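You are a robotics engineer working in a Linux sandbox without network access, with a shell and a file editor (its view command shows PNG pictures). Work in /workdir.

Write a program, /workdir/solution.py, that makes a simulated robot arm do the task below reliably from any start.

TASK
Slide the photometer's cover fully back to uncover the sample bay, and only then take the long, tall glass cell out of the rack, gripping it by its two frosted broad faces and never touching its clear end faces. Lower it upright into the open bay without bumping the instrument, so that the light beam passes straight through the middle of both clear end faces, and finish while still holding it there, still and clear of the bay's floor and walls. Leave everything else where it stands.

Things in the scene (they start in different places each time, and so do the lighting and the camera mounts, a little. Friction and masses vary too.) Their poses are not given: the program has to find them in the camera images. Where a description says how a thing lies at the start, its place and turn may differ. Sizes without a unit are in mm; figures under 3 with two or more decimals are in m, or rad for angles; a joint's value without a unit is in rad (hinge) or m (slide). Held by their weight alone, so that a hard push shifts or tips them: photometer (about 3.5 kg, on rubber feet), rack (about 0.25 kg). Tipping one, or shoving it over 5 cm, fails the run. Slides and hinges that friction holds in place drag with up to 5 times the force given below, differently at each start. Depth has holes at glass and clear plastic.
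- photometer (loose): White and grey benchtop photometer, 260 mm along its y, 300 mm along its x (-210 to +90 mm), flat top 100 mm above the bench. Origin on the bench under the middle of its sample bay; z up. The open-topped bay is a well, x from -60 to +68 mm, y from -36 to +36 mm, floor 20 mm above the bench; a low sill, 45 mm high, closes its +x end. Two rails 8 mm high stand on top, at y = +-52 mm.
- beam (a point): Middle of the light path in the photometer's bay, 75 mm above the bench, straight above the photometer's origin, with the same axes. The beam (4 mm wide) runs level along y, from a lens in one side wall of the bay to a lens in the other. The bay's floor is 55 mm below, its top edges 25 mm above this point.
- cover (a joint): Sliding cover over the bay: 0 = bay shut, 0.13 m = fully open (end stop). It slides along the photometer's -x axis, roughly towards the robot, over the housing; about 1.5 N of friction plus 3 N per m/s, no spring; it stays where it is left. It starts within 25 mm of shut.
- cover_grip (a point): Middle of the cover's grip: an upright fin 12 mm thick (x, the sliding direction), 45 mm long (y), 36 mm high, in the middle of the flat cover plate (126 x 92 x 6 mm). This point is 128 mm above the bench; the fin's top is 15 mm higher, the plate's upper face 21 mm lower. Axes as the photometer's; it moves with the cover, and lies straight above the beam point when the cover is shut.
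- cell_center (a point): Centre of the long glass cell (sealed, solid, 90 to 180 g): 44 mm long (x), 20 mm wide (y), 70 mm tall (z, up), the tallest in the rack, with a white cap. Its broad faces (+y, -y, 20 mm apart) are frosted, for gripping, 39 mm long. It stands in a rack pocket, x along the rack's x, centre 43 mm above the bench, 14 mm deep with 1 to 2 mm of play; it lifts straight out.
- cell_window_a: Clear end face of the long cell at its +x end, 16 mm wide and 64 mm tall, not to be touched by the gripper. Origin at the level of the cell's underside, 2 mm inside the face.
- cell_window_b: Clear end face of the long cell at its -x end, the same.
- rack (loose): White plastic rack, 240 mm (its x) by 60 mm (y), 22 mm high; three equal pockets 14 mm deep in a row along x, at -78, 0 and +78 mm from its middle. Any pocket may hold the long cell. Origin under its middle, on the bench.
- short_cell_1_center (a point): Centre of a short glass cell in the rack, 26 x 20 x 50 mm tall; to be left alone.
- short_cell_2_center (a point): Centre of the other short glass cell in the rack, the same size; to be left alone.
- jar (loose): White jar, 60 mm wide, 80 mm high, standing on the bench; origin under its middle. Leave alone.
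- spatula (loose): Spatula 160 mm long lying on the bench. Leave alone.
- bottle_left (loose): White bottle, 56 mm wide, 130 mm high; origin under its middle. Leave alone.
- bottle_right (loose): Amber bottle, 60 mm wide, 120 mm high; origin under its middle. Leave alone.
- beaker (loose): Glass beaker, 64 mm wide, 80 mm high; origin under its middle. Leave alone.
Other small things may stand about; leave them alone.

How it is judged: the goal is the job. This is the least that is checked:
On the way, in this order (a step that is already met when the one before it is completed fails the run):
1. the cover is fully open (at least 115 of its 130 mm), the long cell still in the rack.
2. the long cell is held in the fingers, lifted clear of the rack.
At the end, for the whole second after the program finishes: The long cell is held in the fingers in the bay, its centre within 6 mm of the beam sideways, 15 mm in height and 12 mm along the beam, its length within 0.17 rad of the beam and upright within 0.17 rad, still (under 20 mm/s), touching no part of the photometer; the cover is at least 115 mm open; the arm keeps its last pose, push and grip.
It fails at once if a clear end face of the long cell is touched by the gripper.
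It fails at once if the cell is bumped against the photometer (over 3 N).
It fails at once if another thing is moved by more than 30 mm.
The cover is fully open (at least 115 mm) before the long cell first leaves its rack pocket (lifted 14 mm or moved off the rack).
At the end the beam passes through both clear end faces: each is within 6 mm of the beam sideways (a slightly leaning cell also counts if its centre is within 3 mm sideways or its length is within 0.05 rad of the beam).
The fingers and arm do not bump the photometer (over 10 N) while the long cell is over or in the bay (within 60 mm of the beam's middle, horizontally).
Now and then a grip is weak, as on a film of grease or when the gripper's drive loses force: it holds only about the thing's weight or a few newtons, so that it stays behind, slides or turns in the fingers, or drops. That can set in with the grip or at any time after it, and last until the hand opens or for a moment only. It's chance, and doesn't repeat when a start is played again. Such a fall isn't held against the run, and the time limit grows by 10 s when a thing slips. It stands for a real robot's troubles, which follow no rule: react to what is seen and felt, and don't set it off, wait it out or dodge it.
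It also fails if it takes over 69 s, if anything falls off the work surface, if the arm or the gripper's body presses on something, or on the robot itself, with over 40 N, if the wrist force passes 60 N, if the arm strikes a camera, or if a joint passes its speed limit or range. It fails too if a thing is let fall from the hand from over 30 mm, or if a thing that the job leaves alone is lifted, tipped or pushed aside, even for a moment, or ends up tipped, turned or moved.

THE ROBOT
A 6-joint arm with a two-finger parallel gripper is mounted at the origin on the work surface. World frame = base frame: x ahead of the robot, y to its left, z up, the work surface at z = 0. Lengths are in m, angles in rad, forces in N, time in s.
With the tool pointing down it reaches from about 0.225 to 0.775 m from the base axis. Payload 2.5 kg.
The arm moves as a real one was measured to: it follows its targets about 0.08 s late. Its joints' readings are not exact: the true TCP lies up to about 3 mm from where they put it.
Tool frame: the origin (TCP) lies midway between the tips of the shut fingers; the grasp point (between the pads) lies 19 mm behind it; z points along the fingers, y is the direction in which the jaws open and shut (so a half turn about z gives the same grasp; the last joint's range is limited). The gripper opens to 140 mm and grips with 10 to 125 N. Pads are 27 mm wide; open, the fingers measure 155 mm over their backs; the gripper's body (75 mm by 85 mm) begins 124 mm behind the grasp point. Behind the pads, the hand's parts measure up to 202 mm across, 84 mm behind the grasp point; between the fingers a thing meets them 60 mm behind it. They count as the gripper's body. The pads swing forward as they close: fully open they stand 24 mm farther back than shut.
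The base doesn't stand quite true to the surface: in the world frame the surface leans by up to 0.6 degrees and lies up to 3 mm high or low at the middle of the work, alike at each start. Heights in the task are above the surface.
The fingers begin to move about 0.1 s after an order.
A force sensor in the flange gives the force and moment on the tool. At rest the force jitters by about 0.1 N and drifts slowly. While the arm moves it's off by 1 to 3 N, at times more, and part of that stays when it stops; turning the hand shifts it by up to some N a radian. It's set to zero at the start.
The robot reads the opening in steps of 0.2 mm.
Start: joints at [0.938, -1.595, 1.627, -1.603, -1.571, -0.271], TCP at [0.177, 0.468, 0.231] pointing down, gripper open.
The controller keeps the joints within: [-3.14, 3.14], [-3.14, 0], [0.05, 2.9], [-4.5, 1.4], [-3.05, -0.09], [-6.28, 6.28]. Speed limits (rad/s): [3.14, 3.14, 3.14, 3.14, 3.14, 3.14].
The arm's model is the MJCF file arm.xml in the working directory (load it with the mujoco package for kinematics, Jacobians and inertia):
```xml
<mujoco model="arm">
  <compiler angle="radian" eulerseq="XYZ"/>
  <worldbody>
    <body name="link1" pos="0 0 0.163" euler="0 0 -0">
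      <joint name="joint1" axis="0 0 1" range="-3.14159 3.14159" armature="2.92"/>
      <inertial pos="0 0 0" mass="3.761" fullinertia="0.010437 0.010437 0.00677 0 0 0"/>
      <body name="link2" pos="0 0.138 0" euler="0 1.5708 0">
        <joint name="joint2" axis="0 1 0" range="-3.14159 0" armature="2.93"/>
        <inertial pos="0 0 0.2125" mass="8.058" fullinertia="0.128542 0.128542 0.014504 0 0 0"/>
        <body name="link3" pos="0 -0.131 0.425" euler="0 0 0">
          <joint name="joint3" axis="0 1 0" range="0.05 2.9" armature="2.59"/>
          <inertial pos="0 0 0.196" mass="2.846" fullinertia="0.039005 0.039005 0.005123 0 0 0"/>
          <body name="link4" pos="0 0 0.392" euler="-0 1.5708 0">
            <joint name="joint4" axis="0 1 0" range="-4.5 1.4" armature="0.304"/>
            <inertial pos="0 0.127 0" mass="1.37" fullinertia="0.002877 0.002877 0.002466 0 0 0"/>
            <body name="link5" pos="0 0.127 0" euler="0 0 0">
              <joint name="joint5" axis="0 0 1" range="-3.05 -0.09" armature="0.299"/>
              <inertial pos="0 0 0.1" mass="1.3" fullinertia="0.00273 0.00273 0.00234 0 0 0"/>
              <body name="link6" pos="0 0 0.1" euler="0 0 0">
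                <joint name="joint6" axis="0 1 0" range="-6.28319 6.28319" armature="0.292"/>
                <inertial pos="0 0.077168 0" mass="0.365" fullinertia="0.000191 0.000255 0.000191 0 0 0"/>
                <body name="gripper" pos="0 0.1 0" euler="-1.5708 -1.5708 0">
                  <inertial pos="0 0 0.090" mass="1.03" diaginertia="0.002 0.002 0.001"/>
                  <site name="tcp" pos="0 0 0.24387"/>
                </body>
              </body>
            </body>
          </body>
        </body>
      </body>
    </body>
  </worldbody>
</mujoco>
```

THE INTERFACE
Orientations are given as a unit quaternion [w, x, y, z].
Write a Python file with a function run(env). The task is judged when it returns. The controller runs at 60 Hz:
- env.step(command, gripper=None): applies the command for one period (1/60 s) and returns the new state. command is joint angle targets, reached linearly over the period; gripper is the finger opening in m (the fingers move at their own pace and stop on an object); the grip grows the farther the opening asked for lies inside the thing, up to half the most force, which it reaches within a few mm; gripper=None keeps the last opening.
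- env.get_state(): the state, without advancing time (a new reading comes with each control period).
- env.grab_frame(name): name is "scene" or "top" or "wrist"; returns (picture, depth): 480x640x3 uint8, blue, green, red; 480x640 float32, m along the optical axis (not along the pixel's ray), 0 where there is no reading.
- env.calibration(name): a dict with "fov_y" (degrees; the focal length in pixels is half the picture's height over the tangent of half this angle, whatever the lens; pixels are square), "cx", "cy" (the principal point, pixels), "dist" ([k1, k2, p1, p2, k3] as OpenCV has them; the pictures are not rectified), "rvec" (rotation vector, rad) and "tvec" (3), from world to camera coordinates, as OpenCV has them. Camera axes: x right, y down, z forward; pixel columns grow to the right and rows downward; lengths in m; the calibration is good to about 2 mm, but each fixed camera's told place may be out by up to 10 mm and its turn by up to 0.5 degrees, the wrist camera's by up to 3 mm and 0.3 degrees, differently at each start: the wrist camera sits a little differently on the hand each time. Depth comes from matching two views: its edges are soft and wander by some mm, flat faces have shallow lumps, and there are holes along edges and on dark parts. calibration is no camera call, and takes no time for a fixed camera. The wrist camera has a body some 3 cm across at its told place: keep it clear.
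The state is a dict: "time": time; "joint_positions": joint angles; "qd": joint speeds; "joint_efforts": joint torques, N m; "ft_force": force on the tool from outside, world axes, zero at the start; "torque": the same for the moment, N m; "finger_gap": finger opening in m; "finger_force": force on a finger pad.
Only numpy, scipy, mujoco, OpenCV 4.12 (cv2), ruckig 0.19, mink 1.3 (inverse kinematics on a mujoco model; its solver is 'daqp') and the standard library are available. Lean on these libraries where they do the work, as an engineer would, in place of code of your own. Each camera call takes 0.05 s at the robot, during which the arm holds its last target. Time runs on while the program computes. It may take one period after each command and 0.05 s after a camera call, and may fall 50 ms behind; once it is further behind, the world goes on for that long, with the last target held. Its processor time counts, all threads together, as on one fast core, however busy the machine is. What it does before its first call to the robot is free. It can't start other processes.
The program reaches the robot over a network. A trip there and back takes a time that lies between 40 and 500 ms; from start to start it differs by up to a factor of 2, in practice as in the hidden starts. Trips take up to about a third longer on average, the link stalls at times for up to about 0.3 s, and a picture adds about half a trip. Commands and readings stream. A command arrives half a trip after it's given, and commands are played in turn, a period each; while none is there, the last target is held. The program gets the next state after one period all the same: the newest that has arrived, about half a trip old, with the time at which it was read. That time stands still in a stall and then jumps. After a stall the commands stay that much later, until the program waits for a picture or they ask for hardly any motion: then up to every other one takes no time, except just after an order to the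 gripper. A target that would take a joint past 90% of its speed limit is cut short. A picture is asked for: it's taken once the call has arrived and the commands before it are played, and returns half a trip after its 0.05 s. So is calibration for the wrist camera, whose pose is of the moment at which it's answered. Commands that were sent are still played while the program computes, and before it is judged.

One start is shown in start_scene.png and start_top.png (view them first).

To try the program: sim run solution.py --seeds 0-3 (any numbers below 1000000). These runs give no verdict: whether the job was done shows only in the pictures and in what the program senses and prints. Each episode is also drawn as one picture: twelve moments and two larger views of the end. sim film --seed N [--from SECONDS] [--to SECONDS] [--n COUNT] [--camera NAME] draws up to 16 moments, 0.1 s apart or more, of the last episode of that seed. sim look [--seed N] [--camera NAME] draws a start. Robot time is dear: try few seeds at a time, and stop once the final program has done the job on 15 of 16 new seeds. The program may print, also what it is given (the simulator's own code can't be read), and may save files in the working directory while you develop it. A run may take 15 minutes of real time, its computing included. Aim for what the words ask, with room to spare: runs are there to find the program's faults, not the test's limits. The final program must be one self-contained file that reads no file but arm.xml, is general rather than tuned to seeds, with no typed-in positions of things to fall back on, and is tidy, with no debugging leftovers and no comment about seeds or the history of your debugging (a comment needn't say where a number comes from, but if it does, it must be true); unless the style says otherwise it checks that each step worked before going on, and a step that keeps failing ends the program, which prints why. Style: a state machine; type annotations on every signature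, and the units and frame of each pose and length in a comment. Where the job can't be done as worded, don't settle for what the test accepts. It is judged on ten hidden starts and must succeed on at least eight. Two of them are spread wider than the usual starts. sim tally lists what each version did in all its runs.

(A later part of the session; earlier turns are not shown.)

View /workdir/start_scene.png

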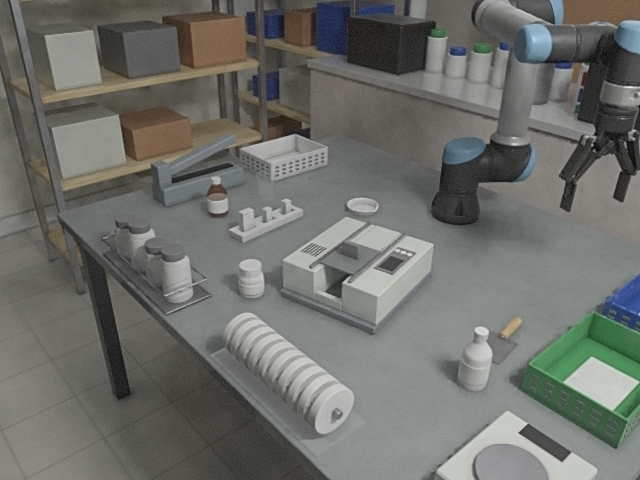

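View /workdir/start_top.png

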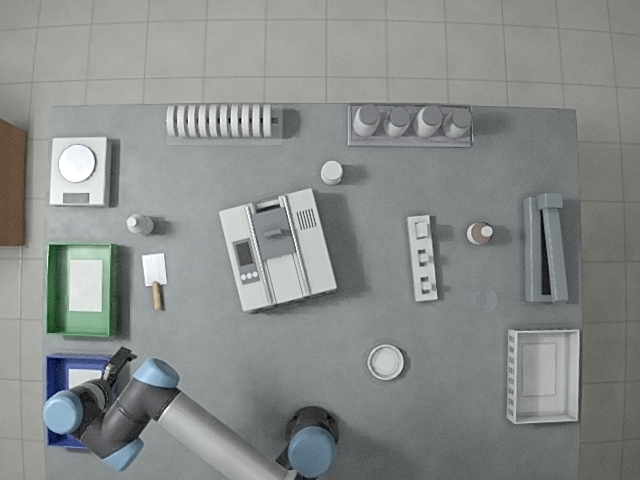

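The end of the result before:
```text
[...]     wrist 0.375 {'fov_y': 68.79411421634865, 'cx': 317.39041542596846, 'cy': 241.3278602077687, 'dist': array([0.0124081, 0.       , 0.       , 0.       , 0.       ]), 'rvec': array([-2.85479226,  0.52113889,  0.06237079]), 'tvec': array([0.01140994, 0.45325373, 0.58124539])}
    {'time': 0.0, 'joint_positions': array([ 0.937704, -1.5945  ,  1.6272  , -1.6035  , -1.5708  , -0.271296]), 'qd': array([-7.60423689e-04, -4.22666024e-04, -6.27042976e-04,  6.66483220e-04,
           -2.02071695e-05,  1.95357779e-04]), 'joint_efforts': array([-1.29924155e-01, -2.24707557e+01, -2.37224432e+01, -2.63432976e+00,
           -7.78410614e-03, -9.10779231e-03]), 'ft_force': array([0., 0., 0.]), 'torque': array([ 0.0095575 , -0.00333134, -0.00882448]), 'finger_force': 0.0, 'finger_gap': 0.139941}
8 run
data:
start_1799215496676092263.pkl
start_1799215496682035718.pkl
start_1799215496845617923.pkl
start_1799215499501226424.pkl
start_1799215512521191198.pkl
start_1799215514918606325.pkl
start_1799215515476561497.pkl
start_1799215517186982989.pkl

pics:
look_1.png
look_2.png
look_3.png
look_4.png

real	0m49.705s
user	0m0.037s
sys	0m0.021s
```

```bash
cd /workdir; cat > dev/v.py <<'E'
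import pickle,glob,numpy as np,cv2,mujoco
np.set_printoptions(precision=4,suppress=True)
def cloud(depth,c):
    f=240/np.tan(np.radians(c['fov_y'])/2);K=np.array([[f,0,c['cx']],[0,f,c['cy']],[0,0,1]])
    u,v=np.meshgrid(np.arange(640.),np.arange(480.))
    n=cv2.undistortPoints(np.stack([u,v],-1).reshape(-1,1,2),K,c['dist']).reshape(480,640,2)
    P=np.concatenate([n,np.ones((480,640,1))],-1)*depth[...,None]
    R=cv2.Rodrigues(c['rvec'])[0]
    return (P-c['tvec'])@R
def hm(W,d,lo=-0.02,hi=0.16):
    im=cv2.applyColorMap(np.clip((W[...,2]-lo)/(hi-lo)*255,0,255).astype(np.uint8),cv2.COLORMAP_TURBO); im[d==0]=0; return im
if __name__=='__main__':
    ims=[]
    for fn in sorted(glob.glob('data/start_*')):
        o=pickle.load(open(fn,'rb')); (im,d),c=o['top']; W=cloud(d,c)
        ims.append(np.hstack([im[90:420,100:560],hm(W,d)[90:420,100:560]]))
    cv2.imwrite('pics/a.png',np.vstack([np.hstack(ims[i:i+2]) for i in range(0,8,2)]))
    m=mujoco.MjModel.from_xml_path('arm.xml');D=mujoco.MjData(m);D.qpos[:]=o['s']['joint_positions'];mujoco.mj_forward(m,D)
    Rt=D.site_xmat[0].reshape(3,3);pt=D.site_xpos[0];print(Rt,pt)
    (im,d),c=o['wrist'];R=cv2.Rodrigues(c['rvec'])[0];C=-R.T@c['tvec'];print(Rt.T@(C-pt),Rt.T@R.T)
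    for n in('top','scene'):
        c2=o[n][1];print(-cv2.Rodrigues(c2['rvec'])[0].T@c2['tvec'])
    cv2.imwrite('pics/b.png',np.hstack([im,hm(cloud(d,c),d,-0.02,0.4)]))
E
python dev/v.py
```

View /workdir/pics/a.png

View /workdir/pics/b.png

```text
[[ 0.354   0.9353  0.    ]
 [ 0.9353 -0.354  -0.    ]
 [-0.      0.     -1.    ]] [0.177  0.4676 0.2312]
[ 0.0797 -0.0122 -0.224 ] [[ 0.0008 -0.9707 -0.2404]
 [ 1.      0.0006  0.001 ]
 [-0.0008 -0.2404  0.9707]]
[0.4298 0.0094 1.6985]
[1.3494 0.9043 0.7801]
```

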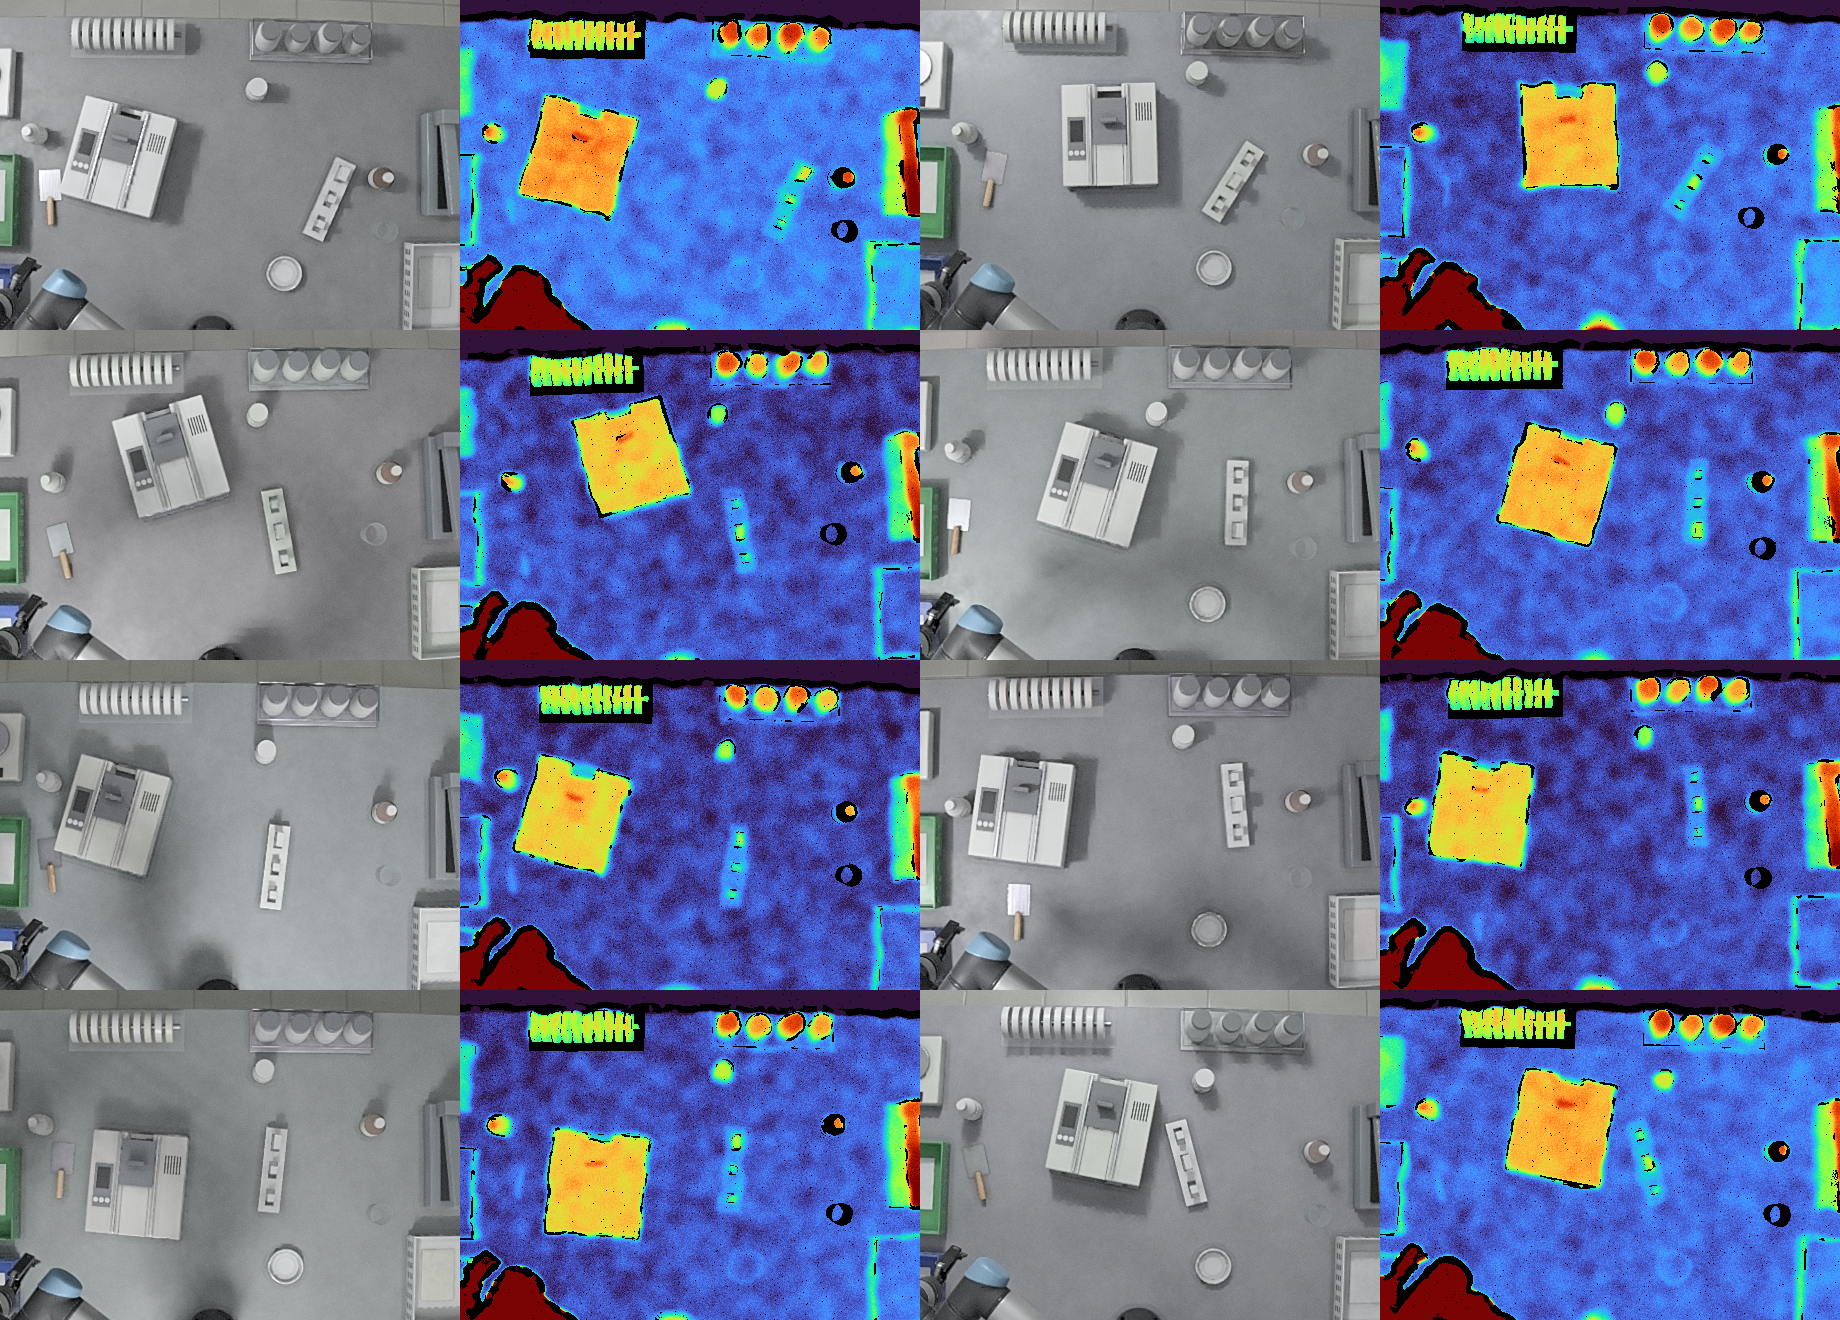

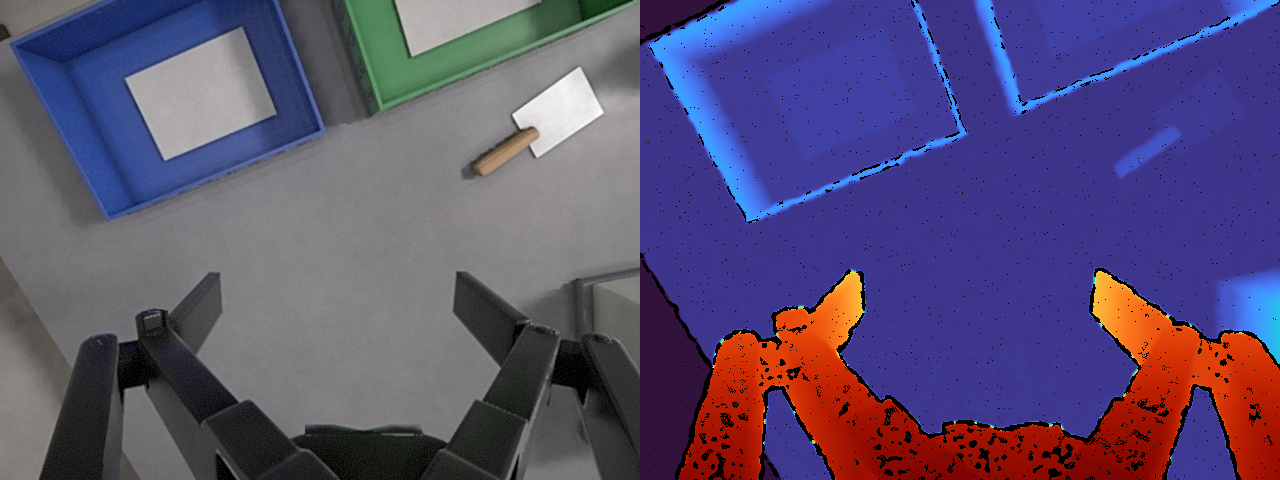

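```bash
cd /workdir; cat > dev/base.py <<'E'
from __future__ import annotations
import math
from dataclasses import dataclass
from typing import Any, Callable
import cv2, mink, mujoco, numpy as np, ruckig
from scipy.spatial.transform import Rotation
cv2.setNumThreads(1)
DT=1/60
def wrap(a): return (a+math.pi)%(2*math.pi)-math.pi
def rot_z(a): return Rotation.from_euler('z',a).as_matrix()
def down(yaw): return rot_z(yaw)@np.diag([1.,-1,-1])
class Cam:
    def __init__(s,c):
        f=240/math.tan(math.radians(c['fov_y'])/2);s.K=np.array([[f,0,c['cx']],[0,f,c['cy']],[0,0,1]]);s.dist=np.asarray(c['dist'],float)
        u,v=np.meshgrid(np.arange(640.),np.arange(480.))
        n=cv2.undistortPoints(np.stack([u,v],-1).reshape(-1,1,2),s.K,s.dist).reshape(480,640,2)
        s.rays=np.dstack([n,np.ones((480,640))])
def pose_of(c):
    R=cv2.Rodrigues(np.asarray(c['rvec'],float))[0];T=np.eye(4);T[:3,:3]=R.T;T[:3,3]=-R.T@c['tvec'];return T
X0,Y0,CELL=0.10,-0.70,0.005
SHAPE=(170,280)
def maps(img,depth,cam,T):
    P=(cam.rays*depth[...,None])[depth>0]@T[:3,:3].T+T[:3,3]; g=img.min(2)[depth>0].astype(float)
    i=np.rint((P[:,0]-X0)/CELL).astype(int);j=np.rint((P[:,1]-Y0)/CELL).astype(int)
    ok=(i>=0)&(i<SHAPE[0])&(j>=0)&(j<SHAPE[1])&(P[:,2]>-0.05)
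    P,g,k=P[ok],g[ok],(i*SHAPE[1]+j)[ok]
    A=np.c_[P[::7,:2],np.ones(len(P[::7]))];z=P[::7,2];pl=np.array([0,0,np.median(z)])
    for tol in(0.02,0.01,0.007):
        m=abs(z-A@pl)<tol;pl=np.linalg.lstsq(A[m],z[m],rcond=None)[0]
    h=P[:,2]-P[:,:2]@pl[:2]-pl[2]
    n=np.bincount(k,minlength=SHAPE[0]*SHAPE[1]).reshape(SHAPE).astype(np.float32)
    def mean(v):
        s=np.bincount(k,v,n.size).reshape(SHAPE).astype(np.float32)
        return cv2.GaussianBlur(s,(0,0),0.7)/(cv2.GaussianBlur(n,(0,0),0.7)+1e-6)
    return mean(h),mean(g),pl
def boxscore(M,half,ring,yaws):
    r=int((math.hypot(*half)+ring*1.5)/CELL)+1;x,y=np.mgrid[-r:r+1,-r:r+1]*CELL;best=(-9,)
    for a in yaws:
        d=np.maximum(abs(x*math.cos(a)+y*math.sin(a))-half[0],abs(-x*math.sin(a)+y*math.cos(a))-half[1])
        ins=np.clip(.5-d/CELL,0,1);out=np.clip(.5-(d-ring)/CELL,0,1)-ins
        S=cv2.filter2D(M,-1,(ins/ins.sum()-out/out.sum()).astype(np.float32))
        i,j=np.unravel_index(S.argmax(),S.shape)
        if S[i,j]>best[0]:best=(S[i,j],X0+i*CELL,Y0+j*CELL,a)
    return best
def coarse(img,depth,cam,T):
    H,G,pl=maps(img,depth,cam,T)
    ph=boxscore(((H>0.06)&(H<0.15)).astype(np.float32),(0.15,0.13),0.025,np.radians(np.arange(-90,90,3)))
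    bench=np.median(G[abs(H)<0.005])
    M=0.5*np.clip(H/0.022,0,1)*(H<0.085)+0.5*np.clip((G/bench-1)/0.4,0,1)*(H<0.085)
    rk=boxscore(M.astype(np.float32),(0.12,0.03),0.02,np.radians(np.arange(-90,90,3)))
    return ph,rk,H,M
class Arm:
    def __init__(s,env):
        s.env=env;s.model=mujoco.MjModel.from_xml_path('arm.xml');s.cfg=mink.Configuration(s.model)
        s.task=mink.FrameTask('tcp','site',1.0,1.0);s.state=env.get_state();s.q=np.array(s.state['joint_positions'])
        T=s.fk(s.q);s.pose=np.r_[T[:3,3],math.atan2(T[1,0],T[0,0])];s.log=[]
    def fk(s,q):
        s.cfg.update(q);return s.cfg.get_transform_frame_to_world('tcp','site').as_matrix()
    def ik(s,p):
        s.cfg.update(s.q);s.task.set_target(mink.SE3.from_rotation_and_translation(mink.SO3.from_matrix(down(p[3])),p[:3]))
        for _ in range(2): s.cfg.integrate_inplace(mink.solve_ik(s.cfg,[s.task],1.0,'daqp',1e-8,limits=[]),1.0)
        return s.cfg.q.copy()
    def step(s,g=None):
        s.state=s.env.step(s.q,g);s.log.append((s.pose.copy(),s.q.copy(),s.state))
    def hold(s,t,g=None):
        for _ in range(max(1,round(t/DT))): s.step(g);g=None
    def move(s,goal,v=0.35,a=1.0):
        p0=s.pose.copy();d=np.array(goal)-p0;L=max(np.linalg.norm(d[:3]),abs(d[3])*0.22,1e-6)
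        inp=ruckig.InputParameter(1);inp.target_position=[L];inp.max_velocity=[v];inp.max_acceleration=[a];inp.max_jerk=[8*a]
        inp.current_position=[0.];tr=ruckig.Trajectory(1);ruckig.Ruckig(1).calculate(inp,tr)
        for k in range(1,math.ceil(tr.duration/DT)+1):
            s.pose=p0+d*tr.at_time(min(k*DT,tr.duration))[0][0]/L;s.q=s.ik(s.pose);s.step()
    def settle(s):
        for k in range(120):
            s.step()
            if abs(s.state['joint_positions']-s.q).max()<0.001 and abs(s.state['qd']).max()<0.01:break
E
cat > dev/t1.py <<'E'
import sys;sys.path.insert(0,'dev')
from base import *
import glob,pickle,time
ims=[]
for fn in sorted(glob.glob('data/start_*')):
    o=pickle.load(open(fn,'rb')); (im,d),c=o['top'];cam=Cam(c);t=time.time();ph,rk,H,M=coarse(im,d,cam,pose_of(c));print(np.round(ph,3),np.round(rk,3),time.time()-t)
    v=cv2.cvtColor((M*255).astype(np.uint8),cv2.COLOR_GRAY2BGR)
    for b,h in((ph,(.15,.13)),(rk,(.12,.03))):
        P=np.array([[1,1],[1,-1],[-1,-1],[-1,1]])*h@rot_z(b[3])[:2,:2].T+b[1:3]
        cv2.polylines(v,[np.rint((P-[X0,Y0])/CELL)[:,::-1].astype(np.int32)],True,(0,0,255))
    ims.append(v[::-1,::-1])
cv2.imwrite('pics/a.png',np.vstack([np.hstack(ims[i:i+4]) for i in range(0,8,4)]))
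E
python dev/t1.py
```

View /workdir/pics/a.png

```text
[ 0.879  0.54   0.275 -0.262] [ 0.69   0.425 -0.335 -0.419] 1.4553132057189941
[0.87  0.575 0.09  0.052] [ 0.602  0.455 -0.265 -0.576] 1.134119987487793
[0.891 0.615 0.145 0.262] [ 0.613  0.395 -0.16   0.157] 1.062786340713501
[ 0.871  0.545  0.105 -0.314] [ 0.644  0.495 -0.29  -0.052] 1.2608158588409424
[ 0.84   0.535  0.32  -0.262] [ 0.68   0.395 -0.15  -0.105] 1.7605974674224854
[ 0.858  0.55   0.32  -0.105] [ 0.712  0.555 -0.29   0.052] 1.7983944416046143
[ 0.856  0.43   0.215 -0.105] [ 0.619  0.475 -0.175 -0.105] 1.6844890117645264
[ 0.894  0.59   0.12  -0.157] [ 0.671  0.5   -0.125  0.262] 1.700573444366455
```

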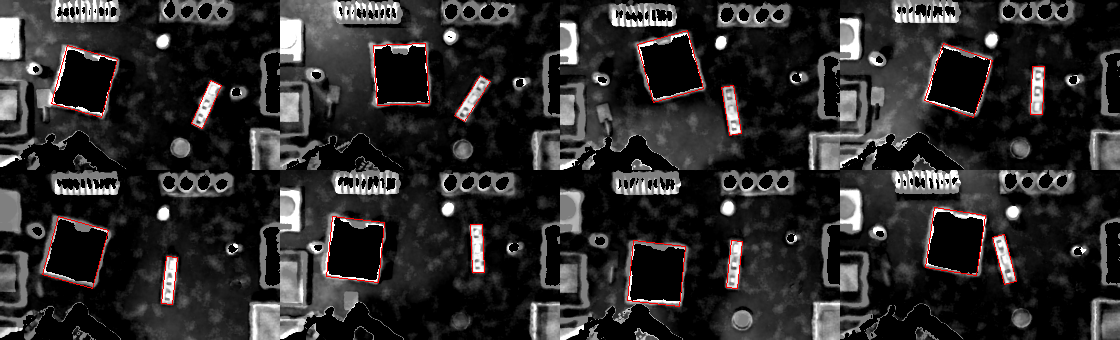

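```bash
cd /workdir; cat dev/base.py > dev/p1.py; cat >> dev/p1.py <<'E'
import pickle,time
def run(env):
    ct=env.calibration('top');cam=Cam(ct)
    arm=Arm(env);cw=env.calibration('wrist');out={'cw':cw,'q0':arm.q.copy(),'views':[]}
    def pic(n):
        arm.settle();arm.hold(0.1);f=env.grab_frame('wrist');out['views'].append((n,f,arm.q.copy(),env.get_state()));print(n,arm.state['time'],arm.state['joint_positions']-arm.q,arm.state['ft_force'],arm.state['finger_gap'])
    pic('start')
    im,d=env.grab_frame('top');ph,rk,_,_=coarse(im,d,cam,pose_of(ct));out['ph']=ph;out['rk']=rk
    o=np.array(ph[1:3])+0.06*np.array([math.cos(ph[3]),math.sin(ph[3])])
    arm.move([*o,0.25,ph[3]+math.pi/2]);pic('ph_hi')
    arm.move([*o,0.165,ph[3]+math.pi/2]);pic('ph_lo')
    arm.hold(1.2,0.0);pic('ph_closed')
    arm.hold(1.0,0.05);pic('ph_50')
    arm.hold(0.1,0.14)
    arm.move([*o,0.2,ph[3]+math.pi/2])
    arm.move([*rk[1:3],0.2,rk[3]]);pic('rk_hi')
    arm.hold(0.7,0.06)
    arm.move([*rk[1:3],0.11,rk[3]]);pic('rk_lo')
    out['log']=arm.log
    pickle.dump(out,open('data/p1_%d.pkl'%time.time_ns(),'wb'))
E
sim run dev/p1.py --seeds 0-1
cat > dev/t2.py <<'E'
import sys;sys.path.insert(0,'dev')
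from base import *
import glob,pickle,time
class E:
    def get_state(s):return {'joint_positions':np.array([0.938, -1.595, 1.627, -1.603, -1.571, -0.271])}
arm=Arm(E())
for n,fn in enumerate(sorted(glob.glob('data/p1_*'))):
    o=pickle.load(open(fn,'rb'));cam=Cam(o['cw']);X=np.linalg.inv(arm.fk(o['q0']))@pose_of(o['cw']);ims=[]
    for name,(im,d),q,s in o['views'][1:]:
        T=arm.fk(q)@X;P=(cam.rays*d[...,None])@T[:3,:3].T+T[:3,3]
        h=cv2.applyColorMap(np.clip((P[...,2]+0.01)/0.17*255,0,255).astype(np.uint8),cv2.COLORMAP_TURBO);h[d==0]=0
        ims.append(np.vstack([im,h]))
    cv2.imwrite('pics/c%d.png'%n,np.vstack([np.hstack(ims[:3]),np.hstack(ims[3:])]))
E
python dev/t2.py
```

View /workdir/pics/c0.png

```text
seed 0: ran (13.48 s, 1.08 s of it while the program computed)
  peaks (forces smoothed over 0.04 s; joint_speed as a share of its limit): {'wrist_N': 4.49, 'joint_speed': 0.25}
  printed:
    start 0.2 [0. 0. 0. 0. 0. 0.] [-0.1898594  -0.05856657 -0.19086564] 0.139941
    ph_hi 3.8417 [-6.27435381e-05  8.00485723e-05 -4.98403287e-06 -2.96330296e-06
      7.47036463e-06  1.46445026e-05] [-0.92666211  0.22222925 -0.49182864] 0.139941
    ph_lo 4.9167 [-2.74354290e-06  4.17876650e-05  4.55577701e-06  1.37577028e-05
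     -4.52962709e-06  2.64468944e-06] [-0.51159541  0.2858865   0.09419492] 0.139941
    ph_closed 6.3583 [-2.74354290e-06 -6.21233501e-06 -7.44422299e-06  1.75770284e-06
     -4.52962709e-06  2.64468944e-06] [-0.66343052  0.16585903 -0.21376838] 0.0
    ph_50 7.5917 [-2.74354290e-06  5.78766499e-06  4.55577701e-06  1.75770284e-06
     -4.52962709e-06  2.64468944e-06] [-0.66432895  0.23960142 -0.1568694 ] 0.050055
    rk_hi 10.2333 [-1.07330817e-04  4.49021392e-05 -1.92636275e-06 -5.70620545e-06
      5.54920985e-06 -3.08815781e-05] [ 6.82821086 -6.16070126  0.03760728] 0.139941
    rk_lo 12.0333 [6.69177954e-07 6.64976771e-05 1.34098628e-05 2.93619109e-05
     5.54921869e-06 5.11841636e-06] [ 6.9868861  -7.24753093 -0.30453945] 0.060066
seed 1: ran (13.9 s, 1.38 s of it while the program computed)
  peaks (forces smoothed over 0.04 s; joint_speed as a share of its limit): {'wrist_N': 1.41, 'joint_speed': 0.34}
  printed:
    start 0.4 [0. 0. 0. 0. 0. 0.] [ 0.15131024  0.00962289 -0.02591715] 0.139941
    ph_hi 4.0583 [-6.83250711e-05  9.75048677e-05 -9.51107131e-06 -1.59032061e-05
     -2.86246083e-06  2.77163164e-05] [1.85736368 3.50824227 0.2539957 ] 0.139941
    ph_lo 5.1667 [ 3.67492330e-06  3.93996357e-05  5.30347738e-06  1.53873662e-05
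     -2.86244969e-06  3.71631079e-06] [2.17573347 3.0604904  0.39367831] 0.139941
    ph_closed 6.6 [ 3.67492330e-06  3.39963574e-06  5.30347738e-06  3.38736624e-06
     -2.86244969e-06  3.71631079e-06] [2.29666954 3.22511947 0.5223593 ] 0.0
    ph_50 7.8583 [ 3.67492330e-06  3.39963574e-06  5.30347738e-06  3.38736624e-06
     -2.86244969e-06  3.71631079e-06] [2.36674915 2.97699112 0.54603278] 0.050055
    rk_hi 10.5333 [-1.16953091e-04 -3.51703424e-05  9.03247270e-06  3.02306715e-06
     -6.06474201e-06 -2.49936137e-05] [-4.82788778 -0.1372623   0.10713676] 0.139941
    rk_lo 12.35 [ 3.04690841e-06  4.69533200e-05  8.33043852e-06  1.76014295e-05
     -6.06474186e-06 -9.93613866e-07] [-5.25503213 -0.45985029  0.35989165] 0.060066
seed 0 drawn, picture: /workdir/pics/film_10_0.png
seed 1 drawn, picture: /workdir/pics/film_10_1.png
2 run
```

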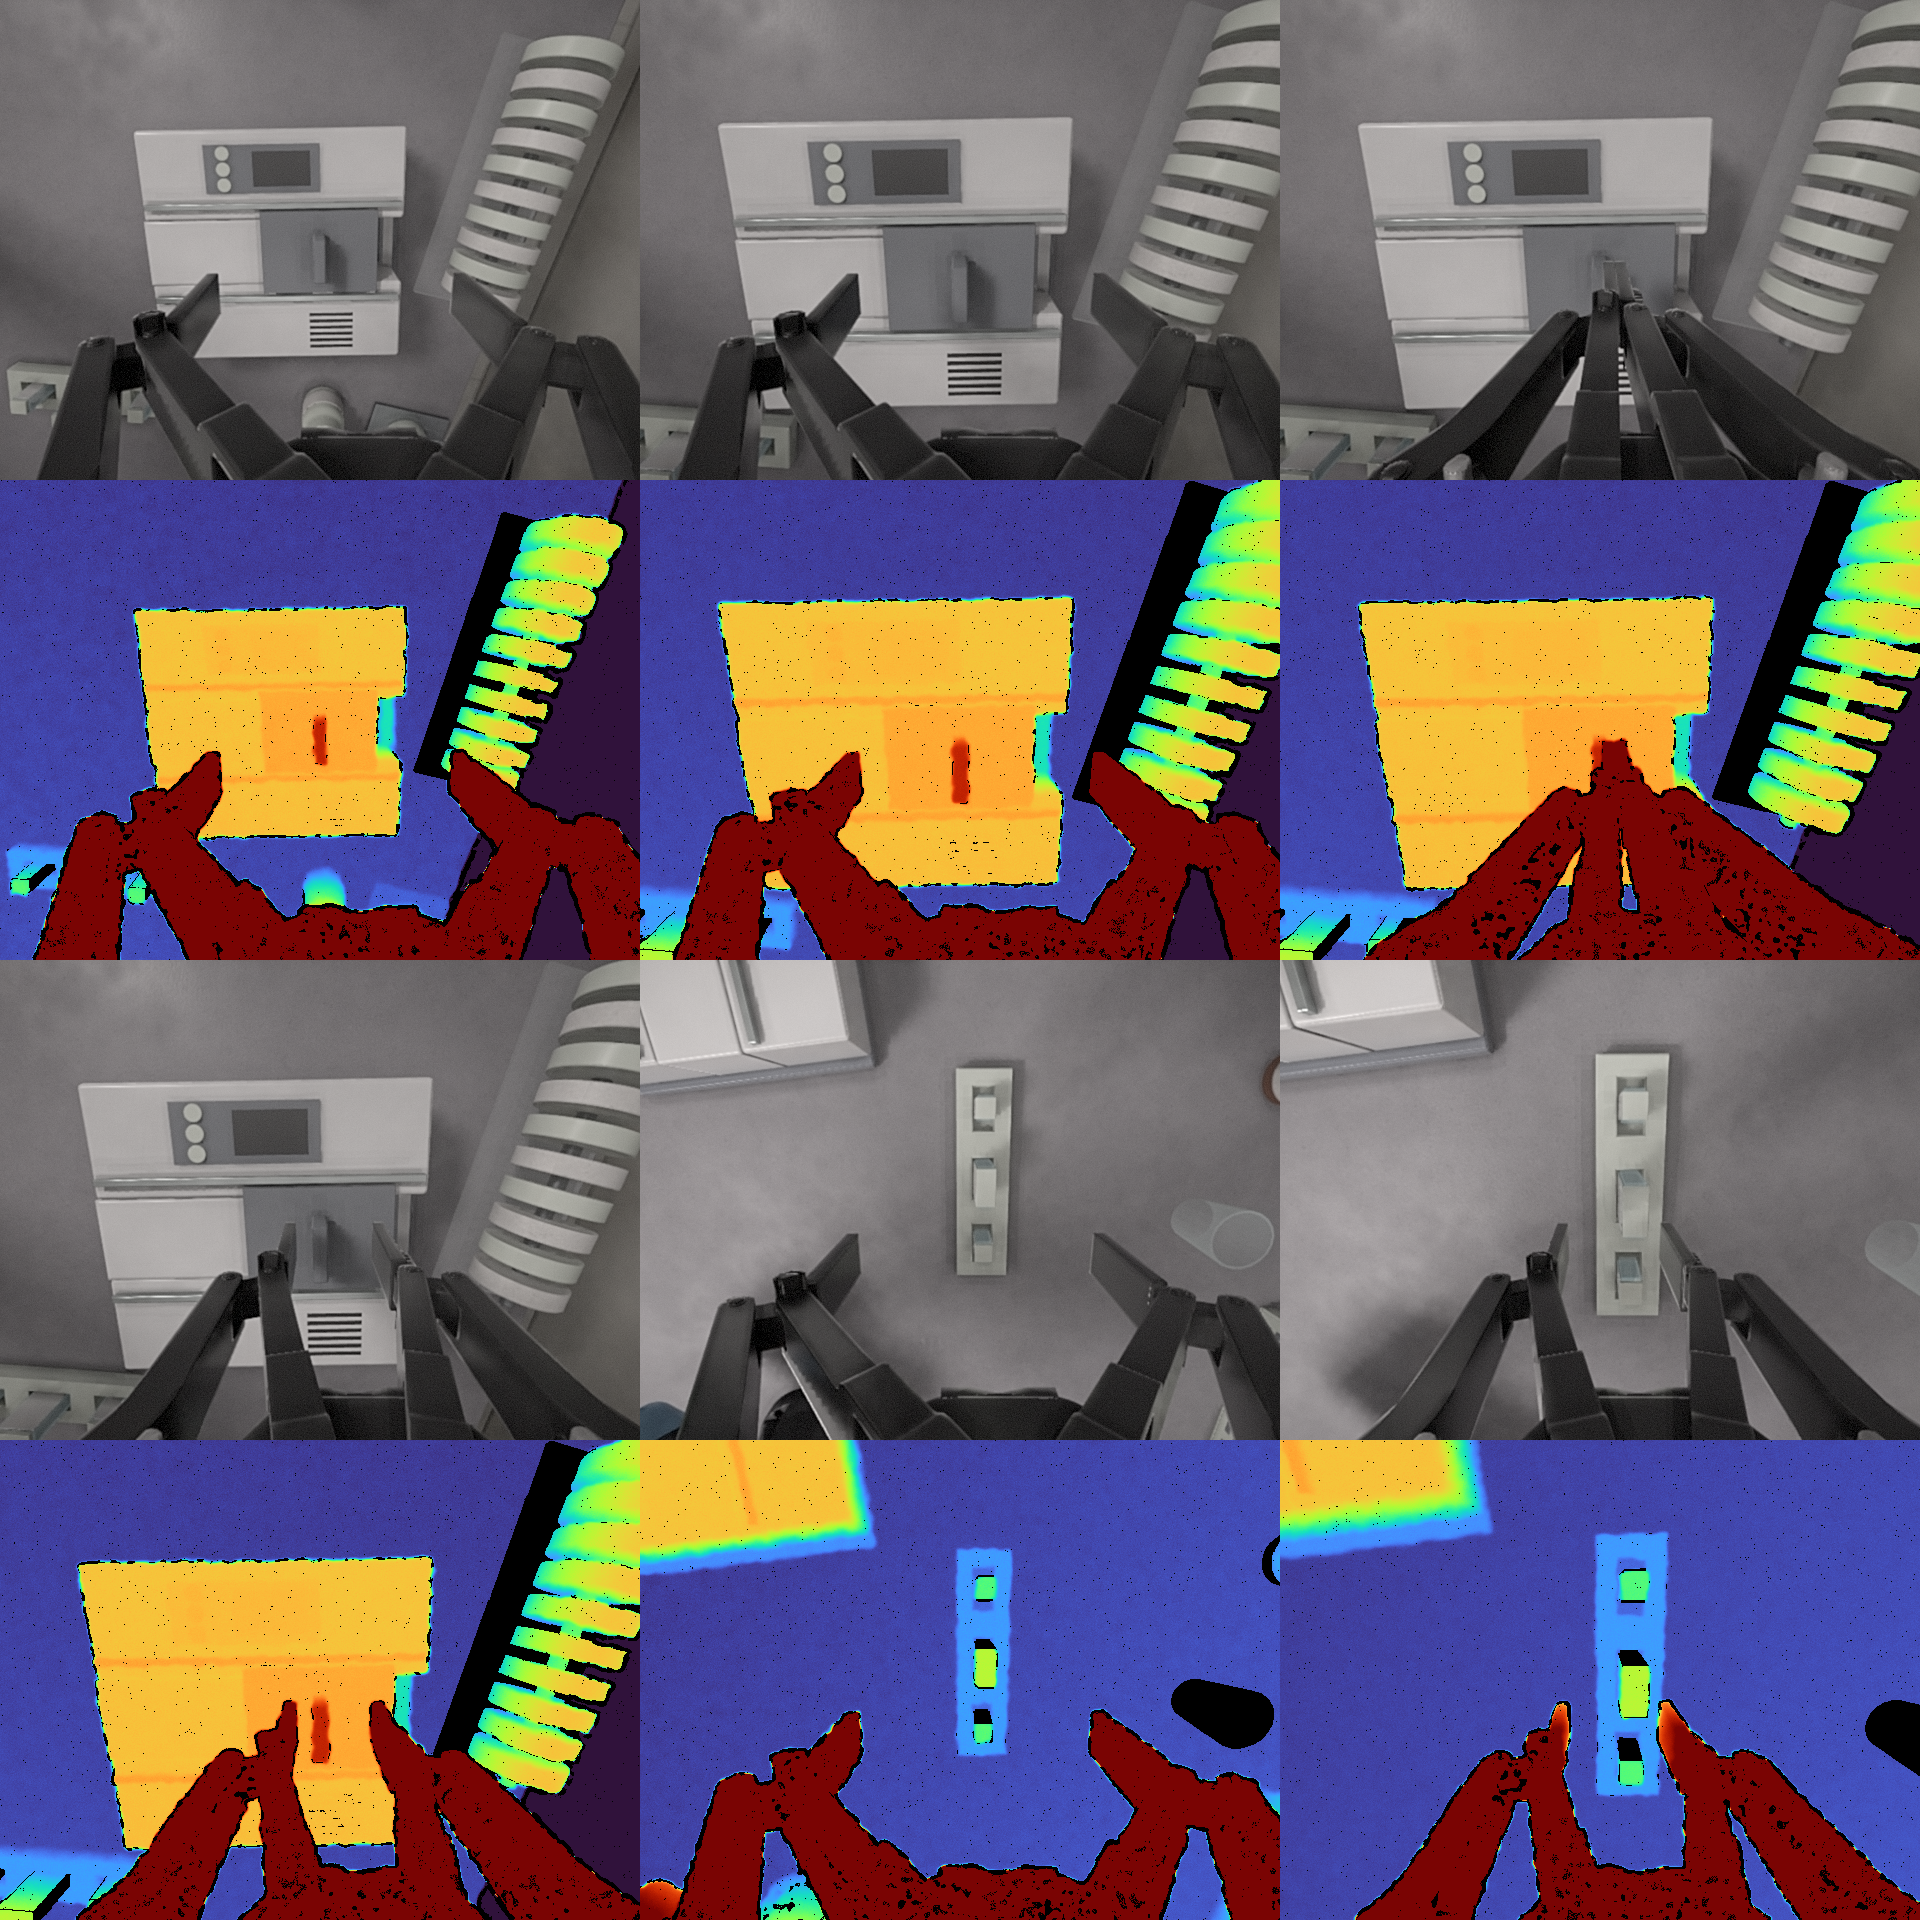

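```bash
cd /workdir; cat > dev/t3.py <<'E'
import sys;sys.path.insert(0,'dev')
from base import *
import glob,pickle,time
np.set_printoptions(precision=2,suppress=True)
class E:
    def get_state(s):return {'joint_positions':np.array([0.938, -1.595, 1.627, -1.603, -1.571, -0.271])}
arm=Arm(E())
for n,fn in enumerate(sorted(glob.glob('data/p1_*'))):
    o=pickle.load(open(fn,'rb'));cam=Cam(o['cw']);X=np.linalg.inv(arm.fk(o['q0']))@pose_of(o['cw']);ims=[]
    print(X[:3,3]*1e3)
    for name,(im,d),q,s in o['views']:
        T=arm.fk(q)@X;P=(cam.rays*d[...,None])@T[:3,:3].T+T[:3,3];P[d==0]=np.nan
        out=[name]
        for h in (0,0.022,0.058,0.078,0.1,0.143):
            m=abs(P[...,2]-h)<0.007
            if h>0: m=cv2.erode(cv2.morphologyEx(m.astype(np.uint8),cv2.MORPH_CLOSE,np.ones((3,3))),np.ones((5,5))).astype(bool)&m
            Q=P[m]
            if len(Q)<60: continue
            c=Q.mean(0);A=np.c_[Q[:,:2]-c[:2],np.ones(len(Q))];k=np.ones(len(Q),bool)
            for t in(.003,.002,.0015,.0015):
                pl=np.linalg.lstsq(A[k],Q[k,2],rcond=None)[0];k=abs(A@pl-Q[:,2])<t
            out.append('\n   %d: n%d c%s %s sd %.2f'%(h*1e3,k.sum(),c[:2]*1e3,pl*1e3,np.std((A@pl-Q[:,2])[k])*1e3))
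        print(*out)
    V={v[0]:v[1] for v in o['views']}
    z=lambda a:cv2.resize(cv2.convertScaleAbs(a,alpha=1.5),None,fx=4,fy=4,interpolation=cv2.INTER_CUBIC)
    cv2.imwrite('pics/d%d.png'%n,np.vstack([np.hstack([z(V['ph_closed'][0][200:360,260:420]),z(V['ph_50'][0][200:360,260:420]),z(V['rk_lo'][0][190:350,260:420])]),z(V['start'][0][240:340,100:580])]))
E
python dev/t3.py
```

View /workdir/pics/d1.png

```text
[  79.67  -12.23 -224.04]
start 
   0: n136500 c[192.47 456.05] [-2.81 -1.34  1.45] sd 0.73 
   22: n662 c[300.37 492.45] [ 1.12  5.12 20.87] sd 0.84 
   58: n504 c[ 78.08 637.06] [ 1.13  2.56 58.26] sd 0.86 
   78: n73 c[463.9  211.22] [-15.9    1.22  77.9 ] sd 0.79
ph_hi 
   0: n109988 c[532.37 166.92] [ 0.31 -6.47  0.8 ] sd 0.73 
   22: n651 c[ 342.62 -176.96] [ -1.47 -12.23  24.83] sd 0.75 
   58: n442 c[670.22  52.64] [-8.94  4.45 59.5 ] sd 0.80 
   78: n436 c[848.65 314.95] [-34.04  -3.42  78.89] sd 0.89 
   100: n30190 c[638.23 159.81] [ -1.93  -7.06 101.29] sd 0.71 
   143: n201 c[668.99 137.56] [-43.65 -25.19 144.53] sd 0.65
ph_lo 
   0: n96665 c[558.66 205.57] [ 0.32 -6.62  0.61] sd 0.70 
   22: n1589 c[ 438.89 -167.35] [ 2.13 -6.87 24.76] sd 0.69 
   58: n551 c[799.63 255.  ] [ 13.56 -10.33  59.12] sd 0.85 
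   78: n1080 c[805.08 267.34] [-0.59 -1.26 79.12] sd 0.85 
   100: n45268 c[631.59 161.85] [ -1.13  -6.28 101.38] sd 0.69 
   143: n479 c[668.66 137.82] [ 33.19  -0.47 144.5 ] sd 0.63
ph_closed 
   0: n94921 c[540.01 207.04] [ 0.25 -6.54  0.58] sd 0.70 
   22: n2588 c[ 428.98 -163.73] [  0.78 -11.    24.67] sd 0.70 
   58: n628 c[804.45 249.7 ] [ 8.17 -3.85 59.05] sd 0.86 
   78: n1089 c[802.65 250.7 ] [-1.13  0.28 79.39] sd 0.89 
   100: n42759 c[609.74 167.01] [ -2.8   -4.37 101.28] sd 0.70
ph_50 
   0: n96358 c[539.67 199.46] [ 0.33 -6.6   0.64] sd 0.70 
   22: n2431 c[ 423.81 -165.35] [ 0.84 -9.21 24.81] sd 0.70 
   58: n659 c[793.53 236.95] [ 7.43 -5.85 59.12] sd 0.87 
   78: n1127 c[806.75 256.43] [-1.58  0.01 79.2 ] sd 0.86 
   100: n44171 c[621.13 164.15] [ -1.36  -5.87 101.35] sd 0.69 
   143: n476 c[669.01 137.17] [ 25.1    1.16 144.29] sd 0.61
rk_hi 
   0: n176957 c[ 400.13 -165.33] [-4.   -6.88  2.52] sd 0.71 
   22: n6700 c[ 422.85 -121.14] [ -4.48 -12.26  23.69] sd 0.73 
   58: n483 c[ 284.17 -106.99] [ -3.38 -14.3   59.9 ] sd 0.74 
   78: n470 c[ 407.13 -173.12] [-6.12 -7.47 80.31] sd 0.67 
   100: n16179 c[527.2   59.64] [ -2.23  -6.22 100.77] sd 0.70 
   143: n126 c[150.63  98.1 ] [1164.19 -664.49  142.9 ] sd 0.75
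rk_lo 
   0: n194250 c[ 406.53 -148.17] [-4.07 -7.01  2.44] sd 0.67 
   22: n10866 c[ 440.49 -121.14] [ -3.16 -14.36  23.71] sd 0.69 
   58: n1099 c[ 449.87 -115.56] [-2.56 -9.94 59.81] sd 0.67 
   78: n1303 c[ 444.72 -106.96] [-11.9   -6.61  79.63] sd 0.69 
   100: n7622 c[519.41  12.58] [ 17.1   -1.57 101.08] sd 0.68 
   143: n64 c[ 402.01 -174.9 ] [ -4.05  -2.35 144.05] sd 0.80
[  79.67  -12.23 -224.04]
start 
   0: n135187 c[197.32 449.02] [-5.56 -0.48  2.66] sd 0.72 
   22: n1511 c[316.68 404.38] [-6.87 -5.   21.44] sd 0.78 
   58: n619 c[139.45 536.12] [-0.55  0.06 58.28] sd 0.85 
   78: n145 c[411.72 201.17] [14.35  0.23 77.59] sd 0.81 
   100: n456 c[448.97 245.87] [ 54.02 -29.82 101.13] sd 0.72
ph_hi 
   0: n125781 c[524.6 120.6] [-3.92 -5.5   2.74] sd 0.73 
   22: n221 c[ 486.15 -202.87] [-2.34 -7.83 22.85] sd 0.81 
   58: n291 c[842.34  43.49] [19.02  5.48 59.21] sd 0.83 
   78: n304 c[845.72 133.38] [157.34  15.57  79.11] sd 0.82 
   100: n29931 c[560.57 123.87] [ -5.24  -4.82 102.77] sd 0.72 
   143: n341 c[634.79  49.93] [-40.52 -11.49 144.68] sd 0.68
ph_lo 
   0: n123494 c[587.02 117.81] [-4.   -5.52  2.34] sd 0.69 
   22: n51 c[ 880.52 -117.03] [-26.29 693.61  22.28] sd 0.81 
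   58: n387 c[854.74 148.44] [67.08  8.63 60.41] sd 0.89 
   78: n688 c[841.63 166.23] [1032.2   -10.26   78.49] sd 0.84 
   100: n46123 c[550.63 130.86] [ -3.51  -5.06 102.69] sd 0.68 
   143: n516 c[595.31  82.49] [-10.63  -0.77 145.63] sd 0.62
ph_closed 
   0: n121191 c[566.94 130.37] [-4.09 -5.61  2.34] sd 0.70 
   22: n144 c[ 846.1  -143.89] [ 7.03  6.56 21.87] sd 0.82 
   58: n736 c[835.18  27.71] [15.48  7.28 59.42] sd 0.87 
   78: n1979 c[788.83  12.25] [-23.32  -3.19  80.98] sd 0.71 
   100: n44260 c[530.35 144.69] [ -3.86  -3.79 102.68] sd 0.68 
   143: n280 c[597.15  90.25] [ 44.9  -13.53 145.64] sd 0.67
ph_50 
   0: n122748 c[565.49 125.76] [-4.1  -5.62  2.39] sd 0.69 
   22: n137 c[ 857.55 -152.48] [-1.97  0.82 21.94] sd 0.79 
   58: n645 c[844.16  26.2 ] [25.37  8.09 59.84] sd 0.84 
   78: n1028 c[817.79  52.66] [-35.26  -0.33  79.96] sd 0.75 
   100: n46205 c[539.08 136.91] [ -3.49  -4.85 102.69] sd 0.68 
   143: n542 c[595.25  81.29] [ 28.53 -10.34 145.59] sd 0.63
rk_hi 
   0: n163908 c[ 520.47 -292.89] [-3.36 -3.85  4.31] sd 0.71 
   22: n5746 c[ 508.35 -329.08] [-2.58  5.96 26.02] sd 0.74 
   58: n1030 c[ 478.31 -329.21] [-0.46 -1.12 58.59] sd 0.86 
   78: n948 c[ 513.86 -100.39] [  3.2  -16.2   79.56] sd 0.79 
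   100: n13985 c[517.77 -11.07] [ -0.23   5.98 103.37] sd 0.68
rk_lo 
   0: n187174 c[ 529.11 -273.42] [-3.42 -3.92  4.06] sd 0.67 
   22: n10689 c[ 505.27 -246.69] [ -3.06 -13.11  25.47] sd 0.70 
   58: n1838 c[ 517.19 -106.91] [ -2.04 -14.02  59.51] sd 0.77 
   78: n694 c[ 412.3  -290.22] [-15.36 -32.21  82.27] sd 0.62 
   143: n49 c[ 501.1  -311.27] [ 24.12  -9.16 144.04] sd 0.80
```

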